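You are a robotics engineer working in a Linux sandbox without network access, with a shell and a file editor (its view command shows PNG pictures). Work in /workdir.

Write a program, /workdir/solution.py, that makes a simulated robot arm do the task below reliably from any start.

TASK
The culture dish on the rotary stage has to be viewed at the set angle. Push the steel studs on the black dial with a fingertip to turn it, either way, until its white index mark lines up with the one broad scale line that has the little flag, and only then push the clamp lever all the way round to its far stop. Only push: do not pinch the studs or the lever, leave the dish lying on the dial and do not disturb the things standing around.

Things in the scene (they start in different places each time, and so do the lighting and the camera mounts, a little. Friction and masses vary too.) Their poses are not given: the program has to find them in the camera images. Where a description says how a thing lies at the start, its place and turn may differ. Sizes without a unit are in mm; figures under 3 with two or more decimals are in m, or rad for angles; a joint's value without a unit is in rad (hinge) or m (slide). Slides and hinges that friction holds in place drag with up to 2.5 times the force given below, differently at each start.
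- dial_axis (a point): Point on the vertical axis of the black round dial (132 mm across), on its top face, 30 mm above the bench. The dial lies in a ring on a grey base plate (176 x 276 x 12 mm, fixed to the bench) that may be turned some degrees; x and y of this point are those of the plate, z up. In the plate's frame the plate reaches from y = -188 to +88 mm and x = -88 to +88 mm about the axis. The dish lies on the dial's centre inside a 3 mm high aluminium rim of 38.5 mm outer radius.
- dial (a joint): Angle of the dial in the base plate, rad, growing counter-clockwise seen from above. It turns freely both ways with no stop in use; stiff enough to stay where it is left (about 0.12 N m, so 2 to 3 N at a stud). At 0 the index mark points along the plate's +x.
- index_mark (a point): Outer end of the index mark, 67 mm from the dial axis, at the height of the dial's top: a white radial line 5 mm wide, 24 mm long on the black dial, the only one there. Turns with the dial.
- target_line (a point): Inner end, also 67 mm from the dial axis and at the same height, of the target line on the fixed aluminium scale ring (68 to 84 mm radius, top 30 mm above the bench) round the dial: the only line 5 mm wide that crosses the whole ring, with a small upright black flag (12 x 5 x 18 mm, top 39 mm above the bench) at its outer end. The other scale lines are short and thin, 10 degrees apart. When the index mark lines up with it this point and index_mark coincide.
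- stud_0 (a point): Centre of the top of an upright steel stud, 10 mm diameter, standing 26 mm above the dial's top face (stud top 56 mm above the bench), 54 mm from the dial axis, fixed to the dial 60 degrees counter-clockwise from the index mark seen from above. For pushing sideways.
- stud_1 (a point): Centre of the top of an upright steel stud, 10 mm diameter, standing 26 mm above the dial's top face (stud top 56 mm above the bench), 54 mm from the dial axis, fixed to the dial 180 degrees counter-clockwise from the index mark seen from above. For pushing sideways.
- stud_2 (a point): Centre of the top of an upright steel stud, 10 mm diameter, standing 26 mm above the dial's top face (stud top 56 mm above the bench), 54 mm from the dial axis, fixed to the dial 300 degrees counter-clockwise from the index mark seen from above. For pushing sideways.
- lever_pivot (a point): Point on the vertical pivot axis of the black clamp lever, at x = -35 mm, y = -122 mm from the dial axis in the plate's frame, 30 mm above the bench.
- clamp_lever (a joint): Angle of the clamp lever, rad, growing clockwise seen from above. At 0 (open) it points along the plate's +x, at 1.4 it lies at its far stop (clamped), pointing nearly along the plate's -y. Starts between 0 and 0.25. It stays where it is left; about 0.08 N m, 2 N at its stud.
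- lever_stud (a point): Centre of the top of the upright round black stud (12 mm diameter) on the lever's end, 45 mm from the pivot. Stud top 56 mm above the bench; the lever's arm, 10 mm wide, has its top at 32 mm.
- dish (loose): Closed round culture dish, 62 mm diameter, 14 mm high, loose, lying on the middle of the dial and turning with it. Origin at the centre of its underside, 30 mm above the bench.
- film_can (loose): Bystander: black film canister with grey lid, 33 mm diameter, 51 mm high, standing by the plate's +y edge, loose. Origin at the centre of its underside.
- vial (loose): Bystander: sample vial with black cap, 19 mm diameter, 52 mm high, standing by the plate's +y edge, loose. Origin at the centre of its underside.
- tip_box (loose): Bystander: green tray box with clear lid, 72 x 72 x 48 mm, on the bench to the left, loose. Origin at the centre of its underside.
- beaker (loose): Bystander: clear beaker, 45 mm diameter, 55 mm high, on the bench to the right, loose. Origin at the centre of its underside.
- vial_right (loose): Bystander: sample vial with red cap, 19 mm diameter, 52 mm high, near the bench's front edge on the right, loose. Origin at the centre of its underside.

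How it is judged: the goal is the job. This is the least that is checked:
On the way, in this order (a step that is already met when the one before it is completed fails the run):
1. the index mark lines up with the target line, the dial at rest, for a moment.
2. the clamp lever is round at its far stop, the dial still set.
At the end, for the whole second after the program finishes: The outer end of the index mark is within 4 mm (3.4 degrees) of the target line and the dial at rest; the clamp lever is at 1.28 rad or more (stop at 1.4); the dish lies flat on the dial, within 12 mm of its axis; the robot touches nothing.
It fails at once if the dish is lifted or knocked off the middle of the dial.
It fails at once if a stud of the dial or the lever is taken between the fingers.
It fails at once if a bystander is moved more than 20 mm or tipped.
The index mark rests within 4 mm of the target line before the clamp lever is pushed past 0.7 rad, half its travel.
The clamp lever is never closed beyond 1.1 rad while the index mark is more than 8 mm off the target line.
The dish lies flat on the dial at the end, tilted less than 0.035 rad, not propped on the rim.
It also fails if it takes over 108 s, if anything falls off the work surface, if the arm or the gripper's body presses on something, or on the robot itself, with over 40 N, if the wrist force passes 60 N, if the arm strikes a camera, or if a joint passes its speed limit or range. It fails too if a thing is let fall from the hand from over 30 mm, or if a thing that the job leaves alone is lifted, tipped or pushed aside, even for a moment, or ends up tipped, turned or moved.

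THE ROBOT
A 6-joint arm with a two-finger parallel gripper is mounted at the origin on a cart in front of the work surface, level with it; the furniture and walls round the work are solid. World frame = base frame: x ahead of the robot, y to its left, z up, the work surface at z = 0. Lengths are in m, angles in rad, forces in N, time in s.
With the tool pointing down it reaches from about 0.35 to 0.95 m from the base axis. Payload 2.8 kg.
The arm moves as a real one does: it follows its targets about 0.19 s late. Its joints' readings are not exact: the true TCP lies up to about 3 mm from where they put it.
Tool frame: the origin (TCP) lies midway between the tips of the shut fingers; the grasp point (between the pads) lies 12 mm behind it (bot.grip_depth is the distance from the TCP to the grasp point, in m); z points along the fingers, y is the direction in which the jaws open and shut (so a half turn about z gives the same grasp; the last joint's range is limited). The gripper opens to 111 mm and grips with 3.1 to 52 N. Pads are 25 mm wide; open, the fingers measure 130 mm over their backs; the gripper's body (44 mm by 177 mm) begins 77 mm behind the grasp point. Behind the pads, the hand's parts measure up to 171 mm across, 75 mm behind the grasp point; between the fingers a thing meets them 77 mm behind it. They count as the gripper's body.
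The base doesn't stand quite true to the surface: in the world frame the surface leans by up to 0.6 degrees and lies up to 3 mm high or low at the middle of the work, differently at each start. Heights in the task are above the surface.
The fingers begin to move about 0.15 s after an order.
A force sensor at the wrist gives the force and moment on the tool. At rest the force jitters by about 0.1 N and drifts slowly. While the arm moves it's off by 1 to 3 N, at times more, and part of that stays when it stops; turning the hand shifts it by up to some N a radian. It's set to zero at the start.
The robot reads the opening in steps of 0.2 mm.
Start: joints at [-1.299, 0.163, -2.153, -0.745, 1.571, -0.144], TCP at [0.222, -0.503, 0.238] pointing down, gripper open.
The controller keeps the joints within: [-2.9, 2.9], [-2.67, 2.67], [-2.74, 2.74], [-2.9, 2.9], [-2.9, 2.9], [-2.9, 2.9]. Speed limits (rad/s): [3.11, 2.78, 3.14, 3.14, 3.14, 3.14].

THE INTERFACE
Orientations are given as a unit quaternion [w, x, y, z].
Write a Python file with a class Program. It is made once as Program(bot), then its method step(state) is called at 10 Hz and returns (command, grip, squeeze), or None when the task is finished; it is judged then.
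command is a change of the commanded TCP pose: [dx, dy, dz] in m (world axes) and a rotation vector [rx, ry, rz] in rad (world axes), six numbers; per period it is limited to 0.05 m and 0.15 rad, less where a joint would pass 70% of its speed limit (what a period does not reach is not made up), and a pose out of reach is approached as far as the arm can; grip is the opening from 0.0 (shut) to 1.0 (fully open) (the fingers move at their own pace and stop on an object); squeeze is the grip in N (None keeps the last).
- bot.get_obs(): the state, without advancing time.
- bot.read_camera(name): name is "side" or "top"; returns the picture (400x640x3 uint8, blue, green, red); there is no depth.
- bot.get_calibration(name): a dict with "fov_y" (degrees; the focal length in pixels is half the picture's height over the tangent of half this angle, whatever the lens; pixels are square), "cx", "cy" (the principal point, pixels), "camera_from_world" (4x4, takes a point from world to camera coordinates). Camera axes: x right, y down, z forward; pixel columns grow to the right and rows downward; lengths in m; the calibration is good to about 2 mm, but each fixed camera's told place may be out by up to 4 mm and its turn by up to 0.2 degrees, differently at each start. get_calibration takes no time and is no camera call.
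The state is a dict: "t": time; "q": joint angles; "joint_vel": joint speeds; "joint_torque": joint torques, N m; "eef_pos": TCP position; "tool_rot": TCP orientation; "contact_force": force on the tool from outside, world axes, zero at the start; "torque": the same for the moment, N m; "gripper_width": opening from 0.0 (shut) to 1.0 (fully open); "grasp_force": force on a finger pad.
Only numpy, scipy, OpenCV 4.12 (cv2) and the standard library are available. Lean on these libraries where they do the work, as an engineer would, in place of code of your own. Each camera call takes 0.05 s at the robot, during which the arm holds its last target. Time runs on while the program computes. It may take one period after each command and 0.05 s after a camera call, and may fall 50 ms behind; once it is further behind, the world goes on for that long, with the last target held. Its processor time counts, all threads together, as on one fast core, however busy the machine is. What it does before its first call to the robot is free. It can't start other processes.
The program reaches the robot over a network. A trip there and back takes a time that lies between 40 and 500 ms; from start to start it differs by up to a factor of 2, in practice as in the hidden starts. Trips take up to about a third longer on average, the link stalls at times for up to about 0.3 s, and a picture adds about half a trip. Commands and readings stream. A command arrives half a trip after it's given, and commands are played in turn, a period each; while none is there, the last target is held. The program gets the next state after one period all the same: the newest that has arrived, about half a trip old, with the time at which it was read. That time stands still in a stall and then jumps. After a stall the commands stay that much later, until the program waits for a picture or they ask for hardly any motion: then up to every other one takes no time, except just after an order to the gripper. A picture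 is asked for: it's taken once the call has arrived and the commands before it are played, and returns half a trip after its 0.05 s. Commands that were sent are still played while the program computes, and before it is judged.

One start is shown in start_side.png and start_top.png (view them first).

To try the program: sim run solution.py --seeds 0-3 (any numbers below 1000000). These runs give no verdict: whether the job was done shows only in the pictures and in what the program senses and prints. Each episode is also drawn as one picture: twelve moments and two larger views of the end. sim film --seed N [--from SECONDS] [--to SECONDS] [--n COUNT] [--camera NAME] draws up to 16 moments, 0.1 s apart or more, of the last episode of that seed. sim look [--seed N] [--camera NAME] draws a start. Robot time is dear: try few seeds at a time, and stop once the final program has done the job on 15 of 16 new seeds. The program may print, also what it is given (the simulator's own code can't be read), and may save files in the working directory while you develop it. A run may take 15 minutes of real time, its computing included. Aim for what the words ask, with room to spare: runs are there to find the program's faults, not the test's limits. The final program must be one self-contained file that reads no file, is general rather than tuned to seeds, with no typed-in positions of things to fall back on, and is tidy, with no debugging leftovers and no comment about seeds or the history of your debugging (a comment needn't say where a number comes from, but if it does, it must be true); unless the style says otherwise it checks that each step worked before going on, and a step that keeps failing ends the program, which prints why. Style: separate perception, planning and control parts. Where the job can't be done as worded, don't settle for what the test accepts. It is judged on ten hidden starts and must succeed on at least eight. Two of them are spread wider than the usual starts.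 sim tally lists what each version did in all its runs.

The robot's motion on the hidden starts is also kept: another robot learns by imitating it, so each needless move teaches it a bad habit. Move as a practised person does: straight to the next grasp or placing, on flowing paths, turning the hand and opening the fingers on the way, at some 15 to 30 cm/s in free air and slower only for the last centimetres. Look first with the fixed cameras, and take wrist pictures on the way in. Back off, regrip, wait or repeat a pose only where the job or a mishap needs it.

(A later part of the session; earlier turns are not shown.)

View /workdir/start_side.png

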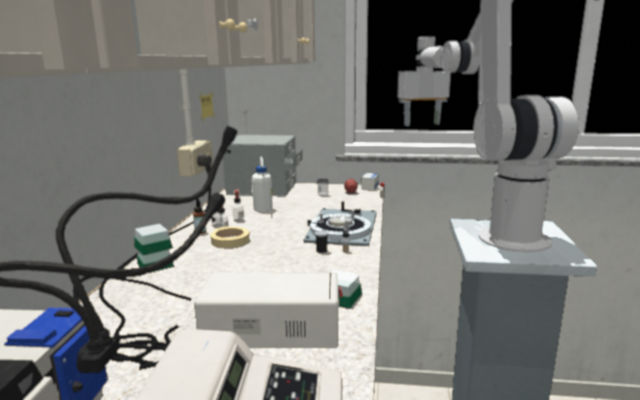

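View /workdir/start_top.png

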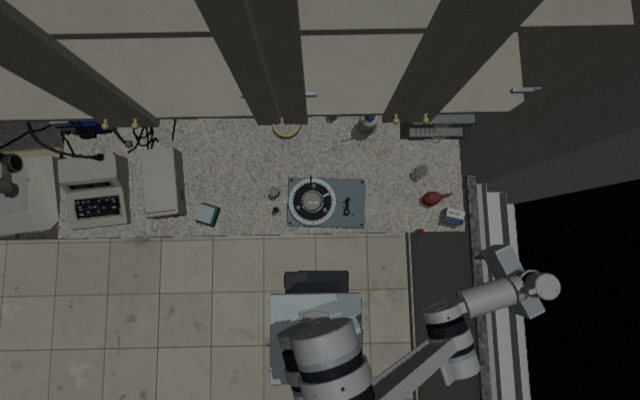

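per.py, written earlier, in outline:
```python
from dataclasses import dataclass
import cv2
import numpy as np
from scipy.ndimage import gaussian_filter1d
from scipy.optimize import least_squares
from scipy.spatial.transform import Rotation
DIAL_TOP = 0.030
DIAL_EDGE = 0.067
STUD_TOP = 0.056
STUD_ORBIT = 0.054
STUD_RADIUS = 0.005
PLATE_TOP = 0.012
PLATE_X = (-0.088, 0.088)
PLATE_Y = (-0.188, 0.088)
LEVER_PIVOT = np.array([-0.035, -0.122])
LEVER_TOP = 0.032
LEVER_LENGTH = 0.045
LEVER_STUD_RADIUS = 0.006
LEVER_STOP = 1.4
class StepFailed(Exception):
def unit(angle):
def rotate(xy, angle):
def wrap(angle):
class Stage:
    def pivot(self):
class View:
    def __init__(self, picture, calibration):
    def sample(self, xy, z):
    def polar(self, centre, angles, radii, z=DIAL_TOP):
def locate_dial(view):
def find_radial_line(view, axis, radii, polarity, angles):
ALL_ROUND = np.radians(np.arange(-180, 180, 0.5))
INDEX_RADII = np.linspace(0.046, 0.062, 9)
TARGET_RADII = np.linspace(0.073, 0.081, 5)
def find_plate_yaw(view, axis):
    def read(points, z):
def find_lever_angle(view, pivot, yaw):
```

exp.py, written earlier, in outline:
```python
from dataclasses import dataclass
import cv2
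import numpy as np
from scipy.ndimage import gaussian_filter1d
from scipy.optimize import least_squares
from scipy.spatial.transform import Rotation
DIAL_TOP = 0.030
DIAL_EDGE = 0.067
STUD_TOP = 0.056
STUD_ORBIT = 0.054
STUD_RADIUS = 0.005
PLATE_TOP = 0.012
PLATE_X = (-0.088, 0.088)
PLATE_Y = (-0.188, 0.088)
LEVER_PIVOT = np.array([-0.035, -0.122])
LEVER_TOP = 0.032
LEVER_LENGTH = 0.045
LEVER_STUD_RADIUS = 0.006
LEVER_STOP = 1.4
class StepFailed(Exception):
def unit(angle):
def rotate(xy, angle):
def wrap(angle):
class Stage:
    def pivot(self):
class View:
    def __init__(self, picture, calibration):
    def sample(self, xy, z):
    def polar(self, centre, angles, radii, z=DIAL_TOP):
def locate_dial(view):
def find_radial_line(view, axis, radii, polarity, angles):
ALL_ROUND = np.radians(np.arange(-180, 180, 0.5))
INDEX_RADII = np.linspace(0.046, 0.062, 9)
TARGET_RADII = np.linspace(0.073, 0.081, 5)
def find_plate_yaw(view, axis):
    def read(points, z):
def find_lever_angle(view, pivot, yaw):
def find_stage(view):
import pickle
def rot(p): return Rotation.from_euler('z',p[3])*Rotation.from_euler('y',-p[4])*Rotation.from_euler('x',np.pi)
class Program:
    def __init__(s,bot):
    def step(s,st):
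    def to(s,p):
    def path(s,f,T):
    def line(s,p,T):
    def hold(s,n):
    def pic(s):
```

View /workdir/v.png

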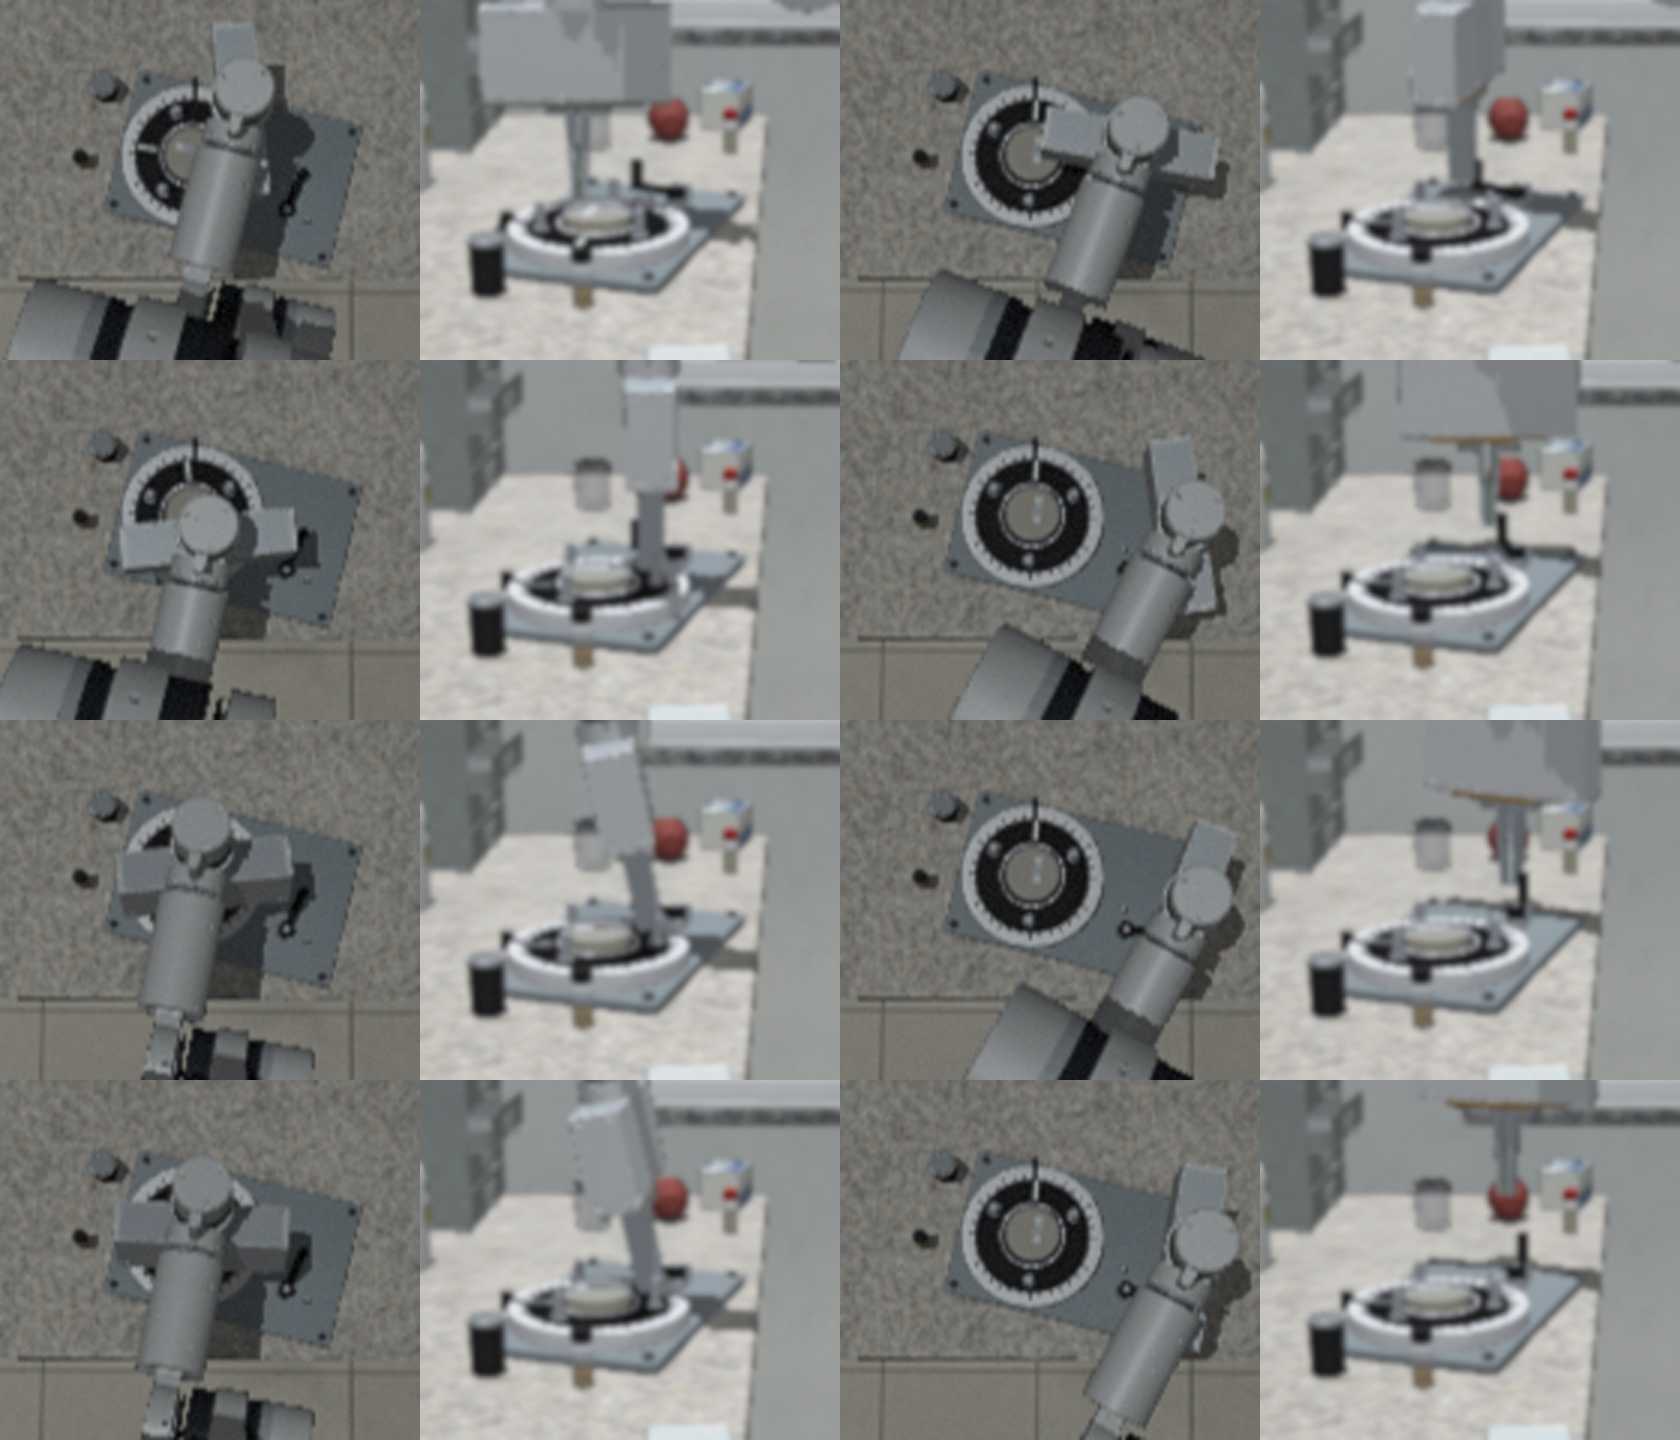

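```bash
cd /workdir; cat > a.py <<'E'
exec(open('showexp.py').read().split('for s,p')[0])
from per import *
from exp import rot
np.set_printoptions(precision=3)
for i,(s,p) in enumerate(log):
    if i%3==0 and i>30:
        R=Rotation.from_quat(np.roll(s['tool_rot'],-1));m=R.as_matrix()
        print('%.1f'%s['t'],'zaxis',m[:2,2],'yaw %.3f %.3f'%(np.arctan2(m[1,0],m[0,0]),p[3]),s['q'],np.round(s['joint_torque'],1),np.round(s['contact_force'],1))
for _,t,s in pics:
    v=View(t,cal[0]);print(find_radial_line(v,st.axis,INDEX_RADII,1,ALL_ROUND),st.target)
o=[]
for k,(u,v) in ((0,(312,200)),(1,(337,200)),(6,(342,195)),(7,(342,180))):
    o.append(cv2.resize(pics[k][2][v-30:v+25,u-20:u+20],None,fx=10,fy=10,interpolation=2))
cv2.imwrite('v.png',np.hstack(o))
E
python a.py
```

View /workdir/v.png

View /workdir/pics/film_15_0.png

```text
3.5 zaxis [-0.     0.001] yaw 1.649 1.658 [-0.245  0.511 -2.353 -1.293  1.572 -1.895] [12.8 -6.  19.1 -8.7  0.9 -0.7] [-0.2 -0.2 -0.5]
3.8 zaxis [0.002 0.   ] yaw 1.657 1.658 [-0.243  0.542 -2.35  -1.324  1.572 -1.9  ] [14.7  8.9 18.  -8.9  1.1 -0.7] [-0.  -1.3  0.6]
4.1 zaxis [-0.     0.002] yaw 1.658 1.658 [-0.242  0.609 -2.35  -1.388  1.572 -1.9  ] [14.7 -4.2 14.7 -8.9  0.8 -0.7] [-0.2 -1.2  0.2]
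4.4 zaxis [-0.003  0.002] yaw 1.658 1.658 [-0.242  0.662 -2.35  -1.439  1.572 -1.9  ] [ 14.8 -17.4  17.6  -8.6   0.7  -0.7] [-1.2 -0.6 -0.2]
5.2 zaxis [0.    0.002] yaw 1.658 1.630 [-0.242  0.671 -2.349 -1.448  1.572 -1.9  ] [14.6 -7.4 15.7 -8.4  0.4 -0.7] [-0.6 -0.8 -0. ]
5.5 zaxis [0.002 0.001] yaw 1.648 1.548 [-0.242  0.671 -2.349 -1.45   1.572 -1.89 ] [  9.8 -12.2   7.3  -8.4   0.3   0.8] [-0.6 -1.3  0.4]
5.8 zaxis [0.002 0.001] yaw 1.590 1.419 [-0.242  0.671 -2.356 -1.458  1.572 -1.832] [-11.3 -26.2  -4.3  -8.6   0.2   0.8] [-0.2 -1.4  0.1]
6.1 zaxis [-0.001  0.002] yaw 1.485 1.250 [-0.246  0.671 -2.375 -1.473  1.572 -1.731] [-15.3 -38.5  -5.   -8.6   0.2   0.9] [-0.6 -0.4 -0.1]
6.4 zaxis [-0.003  0.003] yaw 1.329 1.055 [-0.252  0.671 -2.4   -1.496  1.573 -1.581] [-15.1 -50.1  -5.5  -8.6   0.2   0.9] [ 2.4 -1.2 -1.7]
6.7 zaxis [-0.002  0.002] yaw 1.144 0.848 [-0.256  0.67  -2.429 -1.525  1.572 -1.4  ] [-12.5 -50.   -7.8  -7.9   0.1   0.9] [ 2.7 -6.4  0.4]
7.0 zaxis [-0.002  0.002] yaw 0.941 0.643 [-0.257  0.668 -2.461 -1.556  1.572 -1.197] [ -7.8 -49.8  -8.   -7.9   0.1   0.9] [ 1.9 -5.   0.5]
7.3 zaxis [-0.001  0.002] yaw 0.734 0.456 [-0.257  0.668 -2.491 -1.587  1.572 -0.991] [ 12.2 -47.3  -8.8  -7.7   0.    0.9] [ 4.3 -0.6 -0.1]
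7.6 zaxis [-0.001  0.002] yaw 0.535 0.299 [-0.25   0.668 -2.518 -1.614  1.572 -0.785] [ 16.6 -40.2  -8.1  -8.5  -0.1   0.9] [ 2.  -3.  -3.3]
7.9 zaxis [-0.001  0.002] yaw 0.364 0.185 [-0.239  0.668 -2.538 -1.634  1.572 -0.602] [ 17.4 -31.9  -6.9  -9.   -0.2   0.8] [-0.9 -2.8 -2.1]
8.2 zaxis [-0.     0.001] yaw 0.226 0.120 [-0.227  0.668 -2.551 -1.649  1.572 -0.453] [ 17.1 -25.3  -6.6  -9.1  -0.3   0.8] [-2.1 -4.3 -2. ]
8.5 zaxis [0.001 0.   ] yaw 0.141 0.108 [-0.217  0.668 -2.559 -1.656  1.571 -0.358] [ 17.2 -26.   -6.7  -9.2  -0.1   0.8] [-1.6 -3.6 -3.4]
8.8 zaxis [0.    0.001] yaw 0.111 0.108 [-0.21   0.668 -2.562 -1.659  1.571 -0.321] [ 16.1 -33.4  -6.6  -9.2  -0.3   0.7] [-1.7 -3.8 -3.6]
9.7 zaxis [0.002 0.   ] yaw 0.108 0.108 [-0.209  0.667 -2.562 -1.66   1.571 -0.317] [ 19.1 -62.4  -0.1  -0.5  -0.8   0.8] [-0.7 -2.2 -0.8]
9.9 zaxis [-0.057 -0.006] yaw 0.107 0.108 [-0.201  0.618 -2.533 -1.526  1.553 -0.308] [ 17.5 -59.3  17.3   1.9  -0.3   0.8] [-2.6 -3.1  2.1]
10.2 zaxis [-0.153 -0.017] yaw 0.108 0.108 [-0.186  0.549 -2.462 -1.293  1.526 -0.29 ] [ 15.8 -41.7  17.7   0.1  -0.4   0.7] [-2.9 -2.7 -1. ]
11.1 zaxis [-0.196 -0.021] yaw 0.108 0.086 [-0.18   0.53  -2.421 -1.189  1.515 -0.283] [ 13.6 -46.9  17.9   0.   -1.    0.7] [-0.6 -0.3 -0.1]
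11.4 zaxis [-0.197 -0.021] yaw 0.099 0.004 [-0.18   0.53  -2.42  -1.188  1.515 -0.274] [ 13.5 -52.3  17.2   0.   -0.    0.8] [-1.1 -0.4 -0.1]
11.7 zaxis [-0.196 -0.01 ] yaw 0.036 -0.042 [-0.18   0.526 -2.42  -1.183  1.525 -0.212] [ 16.8 -50.1   9.6  -0.7   2.    0.8] [-3.3 -5.  -0.5]
12.0 zaxis [-0.193  0.004] yaw -0.029 -0.042 [-0.179  0.524 -2.421 -1.182  1.54  -0.147] [ 16.4 -49.8  -3.2  -0.7   1.9   0.7] [-2.2 -4.3 -0.7]
12.8 zaxis [-0.196  0.008] yaw -0.042 -0.011 [-0.178  0.523 -2.426 -1.182  1.544 -0.134] [ 13.4 -43.   -5.5   0.1   1.6   0.7] [ 2.4 -3.2  1.4]
13.1 zaxis [-0.175  0.005] yaw -0.025 0.043 [-0.178  0.519 -2.45  -1.223  1.545 -0.151] [ -2.7 -54.6  -5.4  -9.8   1.8  -0.8] [-0.1 -2.8 -3.8]
13.4 zaxis [-0.08   0.002] yaw 0.028 0.055 [-0.183  0.505 -2.518 -1.374  1.558 -0.21 ] [-16.4 -43.9  -5.   -9.3   1.   -0.8] [ 0.1 -0.3 -0.3]
13.7 zaxis [-0.012  0.002] yaw 0.059 0.018 [-0.196  0.504 -2.563 -1.484  1.57  -0.255] [-16.6 -43.5  -3.2  -8.2   0.9  -0.7] [-0.6  0.4  0. ]
14.0 zaxis [-0.002  0.001] yaw 0.042 -0.049 [-0.216  0.504 -2.564 -1.494  1.571 -0.258] [-18.  -31.7  20.3  -4.8   0.9   0.7] [-2.1  0.3  0.9]
14.3 zaxis [ 0.008 -0.002] yaw -0.019 -0.121 [-0.258  0.504 -2.529 -1.47   1.571 -0.239] [-17.8   5.9  17.7   0.1   0.7   0.7] [-0.5  0.7  0.3]
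14.6 zaxis [ 0.003 -0.   ] yaw -0.091 -0.170 [-0.304  0.516 -2.487 -1.434  1.571 -0.213] [-16.3  -3.6  18.   -0.1   0.5   0.7] [-0.7  0.5 -0. ]
14.9 zaxis [ 0.002 -0.   ] yaw -0.152 -0.180 [-0.341  0.524 -2.45  -1.405  1.571 -0.189] [-14.6  -3.4  17.7  -0.1   0.3   0.7] [-1.3 -0.6 -0.7]
15.2 zaxis [ 0.002 -0.   ] yaw -0.178 -0.180 [-0.356  0.528 -2.433 -1.392  1.571 -0.178] [-14.    0.1  17.5  -0.5   0.    0.7] [-0.7 -0.4  0.1]
15.5 zaxis [-0.002  0.001] yaw -0.180 -0.180 [-0.357  0.553 -2.432 -1.412  1.571 -0.177] [-15.1   7.9  16.5  -8.8  -0.2   0.7] [-0.4 -0.5  0.7]
15.8 zaxis [-0.001  0.001] yaw -0.180 -0.180 [-0.357  0.61  -2.432 -1.471  1.571 -0.177] [-15.   -3.1  15.8  -8.8  -0.4   0.7] [ 0.4  0.3 -0.3]
16.1 zaxis [-0.     0.001] yaw -0.180 -0.180 [-0.357  0.656 -2.431 -1.516  1.571 -0.177] [-15.  -14.5  15.4  -8.5  -0.7   0.7] [0.  0.1 0. ]
16.9 zaxis [ 0.001 -0.001] yaw -0.180 -0.249 [-0.357  0.664 -2.43  -1.524  1.571 -0.177] [-15.   -6.3  15.4  -8.4  -0.9   0.7] [-0.3 -0.1 -0.1]
17.2 zaxis [ 0.002 -0.001] yaw -0.210 -0.440 [-0.36   0.664 -2.429 -1.524  1.571 -0.15 ] [-16.   -8.1  15.9  -6.9  -0.8   0.9] [-0.5 -0.1 -0.6]
17.5 zaxis [ 0.007 -0.003] yaw -0.354 -0.711 [-0.372  0.664 -2.424 -1.524  1.571 -0.019] [-16.7  -7.   15.8  -2.9  -0.8   0.9] [-0.4  1.6 -1.8]
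17.8 zaxis [ 0.009 -0.004] yaw -0.586 -1.005 [-0.394  0.664 -2.421 -1.524  1.571  0.192] [-17.8  -7.   15.2  -1.4  -1.    0.9] [ 1.4  2.7 -0.1]
18.1 zaxis [ 0.009 -0.004] yaw -0.872 -1.255 [-0.42   0.664 -2.421 -1.524  1.571  0.452] [-18.  -10.4  -1.7  -6.   -1.1   0.9] [ 0.4  3.8 -0.6]
18.4 zaxis [ 0.01  -0.005] yaw -1.153 -1.409 [-0.447  0.664 -2.431 -1.535  1.571  0.706] [-15.8 -15.4  -8.3  -7.3  -1.2   0.8] [ 4.  -0.   1.8]
18.7 zaxis [ 0.01  -0.006] yaw -1.351 -1.440 [-0.465  0.664 -2.446 -1.551  1.57   0.886] [-14.3 -18.4  -9.1  -6.7  -0.9   0.7] [ 5.6 -2.5  1.5]
19.0 zaxis [ 0.009 -0.006] yaw -1.433 -1.448 [-0.472  0.664 -2.454 -1.558  1.57   0.961] [-13.6 -19.2  -9.4  -6.5  -0.9   0.7] [ 5.8 -4.4  1.3]
19.9 zaxis [ 0.009 -0.007] yaw -1.443 -1.472 [-0.472  0.664 -2.455 -1.559  1.569  0.971] [-15.5 -19.3  -9.3  -6.7  -0.7   0.8] [ 5.3 -3.5  1. ]
20.1 zaxis [ 0.008 -0.006] yaw -1.464 -1.496 [-0.474  0.664 -2.457 -1.56   1.569  0.99 ] [-14.5 -19.5  -8.5  -7.   -0.7   0.7] [ 4.9 -2.4  2. ]
20.4 zaxis [ 0.008 -0.006] yaw -1.487 -1.520 [-0.476  0.664 -2.46  -1.563  1.569  1.011] [-14.1 -20.6  -9.6  -6.6  -0.7   0.7] [ 5.5 -4.   1.8]
20.8 zaxis [ 0.008 -0.006] yaw -1.511 -1.544 [-0.478  0.664 -2.462 -1.565  1.569  1.033] [-14.1 -20.9  -9.5  -6.6  -0.7   0.7] [ 5.2 -4.   1.6]
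21.1 zaxis [ 0.008 -0.006] yaw -1.535 -1.568 [-0.48   0.664 -2.465 -1.568  1.569  1.055] [-14.2 -21.   -9.3  -6.7  -0.7   0.7] [ 4.9 -4.1  2.1]
21.4 zaxis [ 0.008 -0.006] yaw -1.559 -1.592 [-0.482  0.664 -2.467 -1.57   1.569  1.077] [-13.9 -21.2  -9.5  -6.6  -0.7   0.8] [ 5.2 -4.6  2.2]
21.6 zaxis [ 0.008 -0.006] yaw -1.582 -1.616 [-0.483  0.664 -2.47  -1.573  1.569  1.099] [-13.7 -21.3  -9.8  -6.6  -0.7   0.8] [ 5.4 -3.4  0.9]
21.9 zaxis [ 0.007 -0.007] yaw -1.607 -1.640 [-0.485  0.664 -2.473 -1.575  1.568  1.122] [-13.6 -21.3  -9.8  -6.6  -0.5   0.8] [ 5.3 -4.9  1.8]
22.2 zaxis [ 0.007 -0.007] yaw -1.631 -1.664 [-0.487  0.664 -2.475 -1.578  1.568  1.144] [-13.6 -21.3  -9.7  -6.6  -0.5   0.8] [ 4.6 -5.3  1.5]
22.5 zaxis [ 0.007 -0.007] yaw -1.654 -1.688 [-0.488  0.664 -2.478 -1.581  1.568  1.166] [-13.5 -21.3  -9.8  -6.7  -0.5   0.8] [ 5.1 -4.1  0.9]
22.9 zaxis [ 0.007 -0.007] yaw -1.679 -1.712 [-0.49   0.664 -2.481 -1.583  1.568  1.189] [-13.5 -21.2  -9.7  -6.7  -0.5   0.8] [ 5.3 -5.   1.2]
23.1 zaxis [ 0.007 -0.007] yaw -1.703 -1.736 [-0.492  0.664 -2.484 -1.586  1.568  1.211] [-13.4 -21.   -9.7  -6.7  -0.5   0.8] [ 4.7 -5.5  1.2]
23.4 zaxis [ 0.007 -0.007] yaw -1.727 -1.760 [-0.493  0.664 -2.487 -1.589  1.568  1.234] [-13.4 -20.8  -9.6  -6.9  -0.5   0.8] [ 4.2 -5.5  1.3]
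23.7 zaxis [ 0.007 -0.007] yaw -1.750 -1.784 [-0.495  0.664 -2.49  -1.592  1.568  1.256] [-13.2 -20.5  -9.7  -6.8  -0.5   0.8] [ 4.2 -5.5  0.8]
24.1 zaxis [ 0.007 -0.007] yaw -1.774 -1.808 [-0.496  0.664 -2.492 -1.595  1.568  1.278] [-13.2 -20.2  -9.7  -6.9  -0.5   0.8] [ 4.2 -5.6  0.2]
24.3 zaxis [ 0.007 -0.007] yaw -1.795 -1.832 [-0.497  0.664 -2.495 -1.597  1.567  1.298] [-13.  -19.9  -9.5  -6.9  -0.2   0.7] [ 4.2 -6.6  1.1]
24.6 zaxis [ 0.006 -0.007] yaw -1.810 -1.856 [-0.498  0.664 -2.497 -1.599  1.568  1.312] [-13.6 -19.6  -9.3  -7.   -0.2   0.8] [ 3.5 -5.1  0.8]
24.9 zaxis [ 0.006 -0.007] yaw -1.833 -1.880 [-0.499  0.664 -2.5   -1.602  1.568  1.334] [-13.2 -19.1  -9.5  -7.1  -0.2   0.8] [ 3.8 -5.4  0. ]
25.2 zaxis [ 0.006 -0.007] yaw -1.857 -1.904 [-0.501  0.664 -2.503 -1.605  1.567  1.356] [-13.1 -18.5  -9.6  -7.1  -0.2   0.8] [ 4.2 -7.   0.1]
25.6 zaxis [ 0.006 -0.007] yaw -1.881 -1.928 [-0.502  0.664 -2.506 -1.608  1.567  1.379] [-13.1 -17.8  -9.5  -7.1  -0.2   0.8] [ 3.7 -6.7  0. ]
25.9 zaxis [ 0.006 -0.007] yaw -1.905 -1.944 [-0.503  0.664 -2.509 -1.611  1.568  1.402] [-13.2 -17.1  -9.7  -7.1  -0.2   0.8] [ 4.7 -6.4 -0.1]
26.1 zaxis [ 0.008 -0.008] yaw -1.929 -1.931 [-0.504  0.664 -2.511 -1.614  1.568  1.425] [-14.2 -16.3 -12.2  -7.1  -0.2   0.7] [11.7 -6.6 -6.6]
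26.9 zaxis [ 0.008 -0.008] yaw -1.945 -1.794 [-0.505  0.664 -2.512 -1.617  1.568  1.44 ] [-14.7 -15.9 -13.6  -7.1  -0.2   0.7] [ 15.9  -6.6 -11.3]
27.4 zaxis [ 0.009 -0.007] yaw -1.894 -1.744 [-0.505  0.664 -2.512 -1.616  1.569  1.39 ] [ -0.8 -18.1   6.9  -0.4  -0.4  -0.9] [ 17.3  -1.3 -12.6]
27.6 zaxis [ 0.004 -0.005] yaw -1.789 -1.744 [-0.505  0.664 -2.504 -1.603  1.569  1.284] [ 18.9 -23.4  14.2   0.2  -0.6  -0.7] [-0.2 -0.6  0.3]
27.9 zaxis [-0.006  0.001] yaw -1.749 -1.744 [-0.496  0.636 -2.501 -1.56   1.569  1.253] [ 14.4 -85.8  12.2   0.4  -0.3  -0.7] [-0.2 -0.8 -0.3]
28.2 zaxis [ 0.001 -0.003] yaw -1.746 -1.744 [-0.494  0.516 -2.501 -1.447  1.569  1.252] [ 14.7 -48.6  18.2   0.4  -0.3  -0.7] [-0.6 -0.5 -0.9]
(np.float64(1.3982630707821704), np.float32(69.144165)) -0.042189887255086767
(np.float64(0.09758196786132434), np.float32(78.29353)) -0.042189887255086767
(np.float64(-1.60315909871051), np.float32(1.2298905)) -0.042189887255086767
(np.float64(-1.6452818276602035), np.float32(2.1225848)) -0.042189887255086767
(np.float64(-0.07854841391378997), np.float32(95.04938)) -0.042189887255086767
(np.float64(-0.0785683219562281), np.float32(96.77202)) -0.042189887255086767
(np.float64(-0.07980486156773514), np.float32(94.56575)) -0.042189887255086767
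(np.float64(-0.07898195862398305), np.float32(97.00037)) -0.042189887255086767
```

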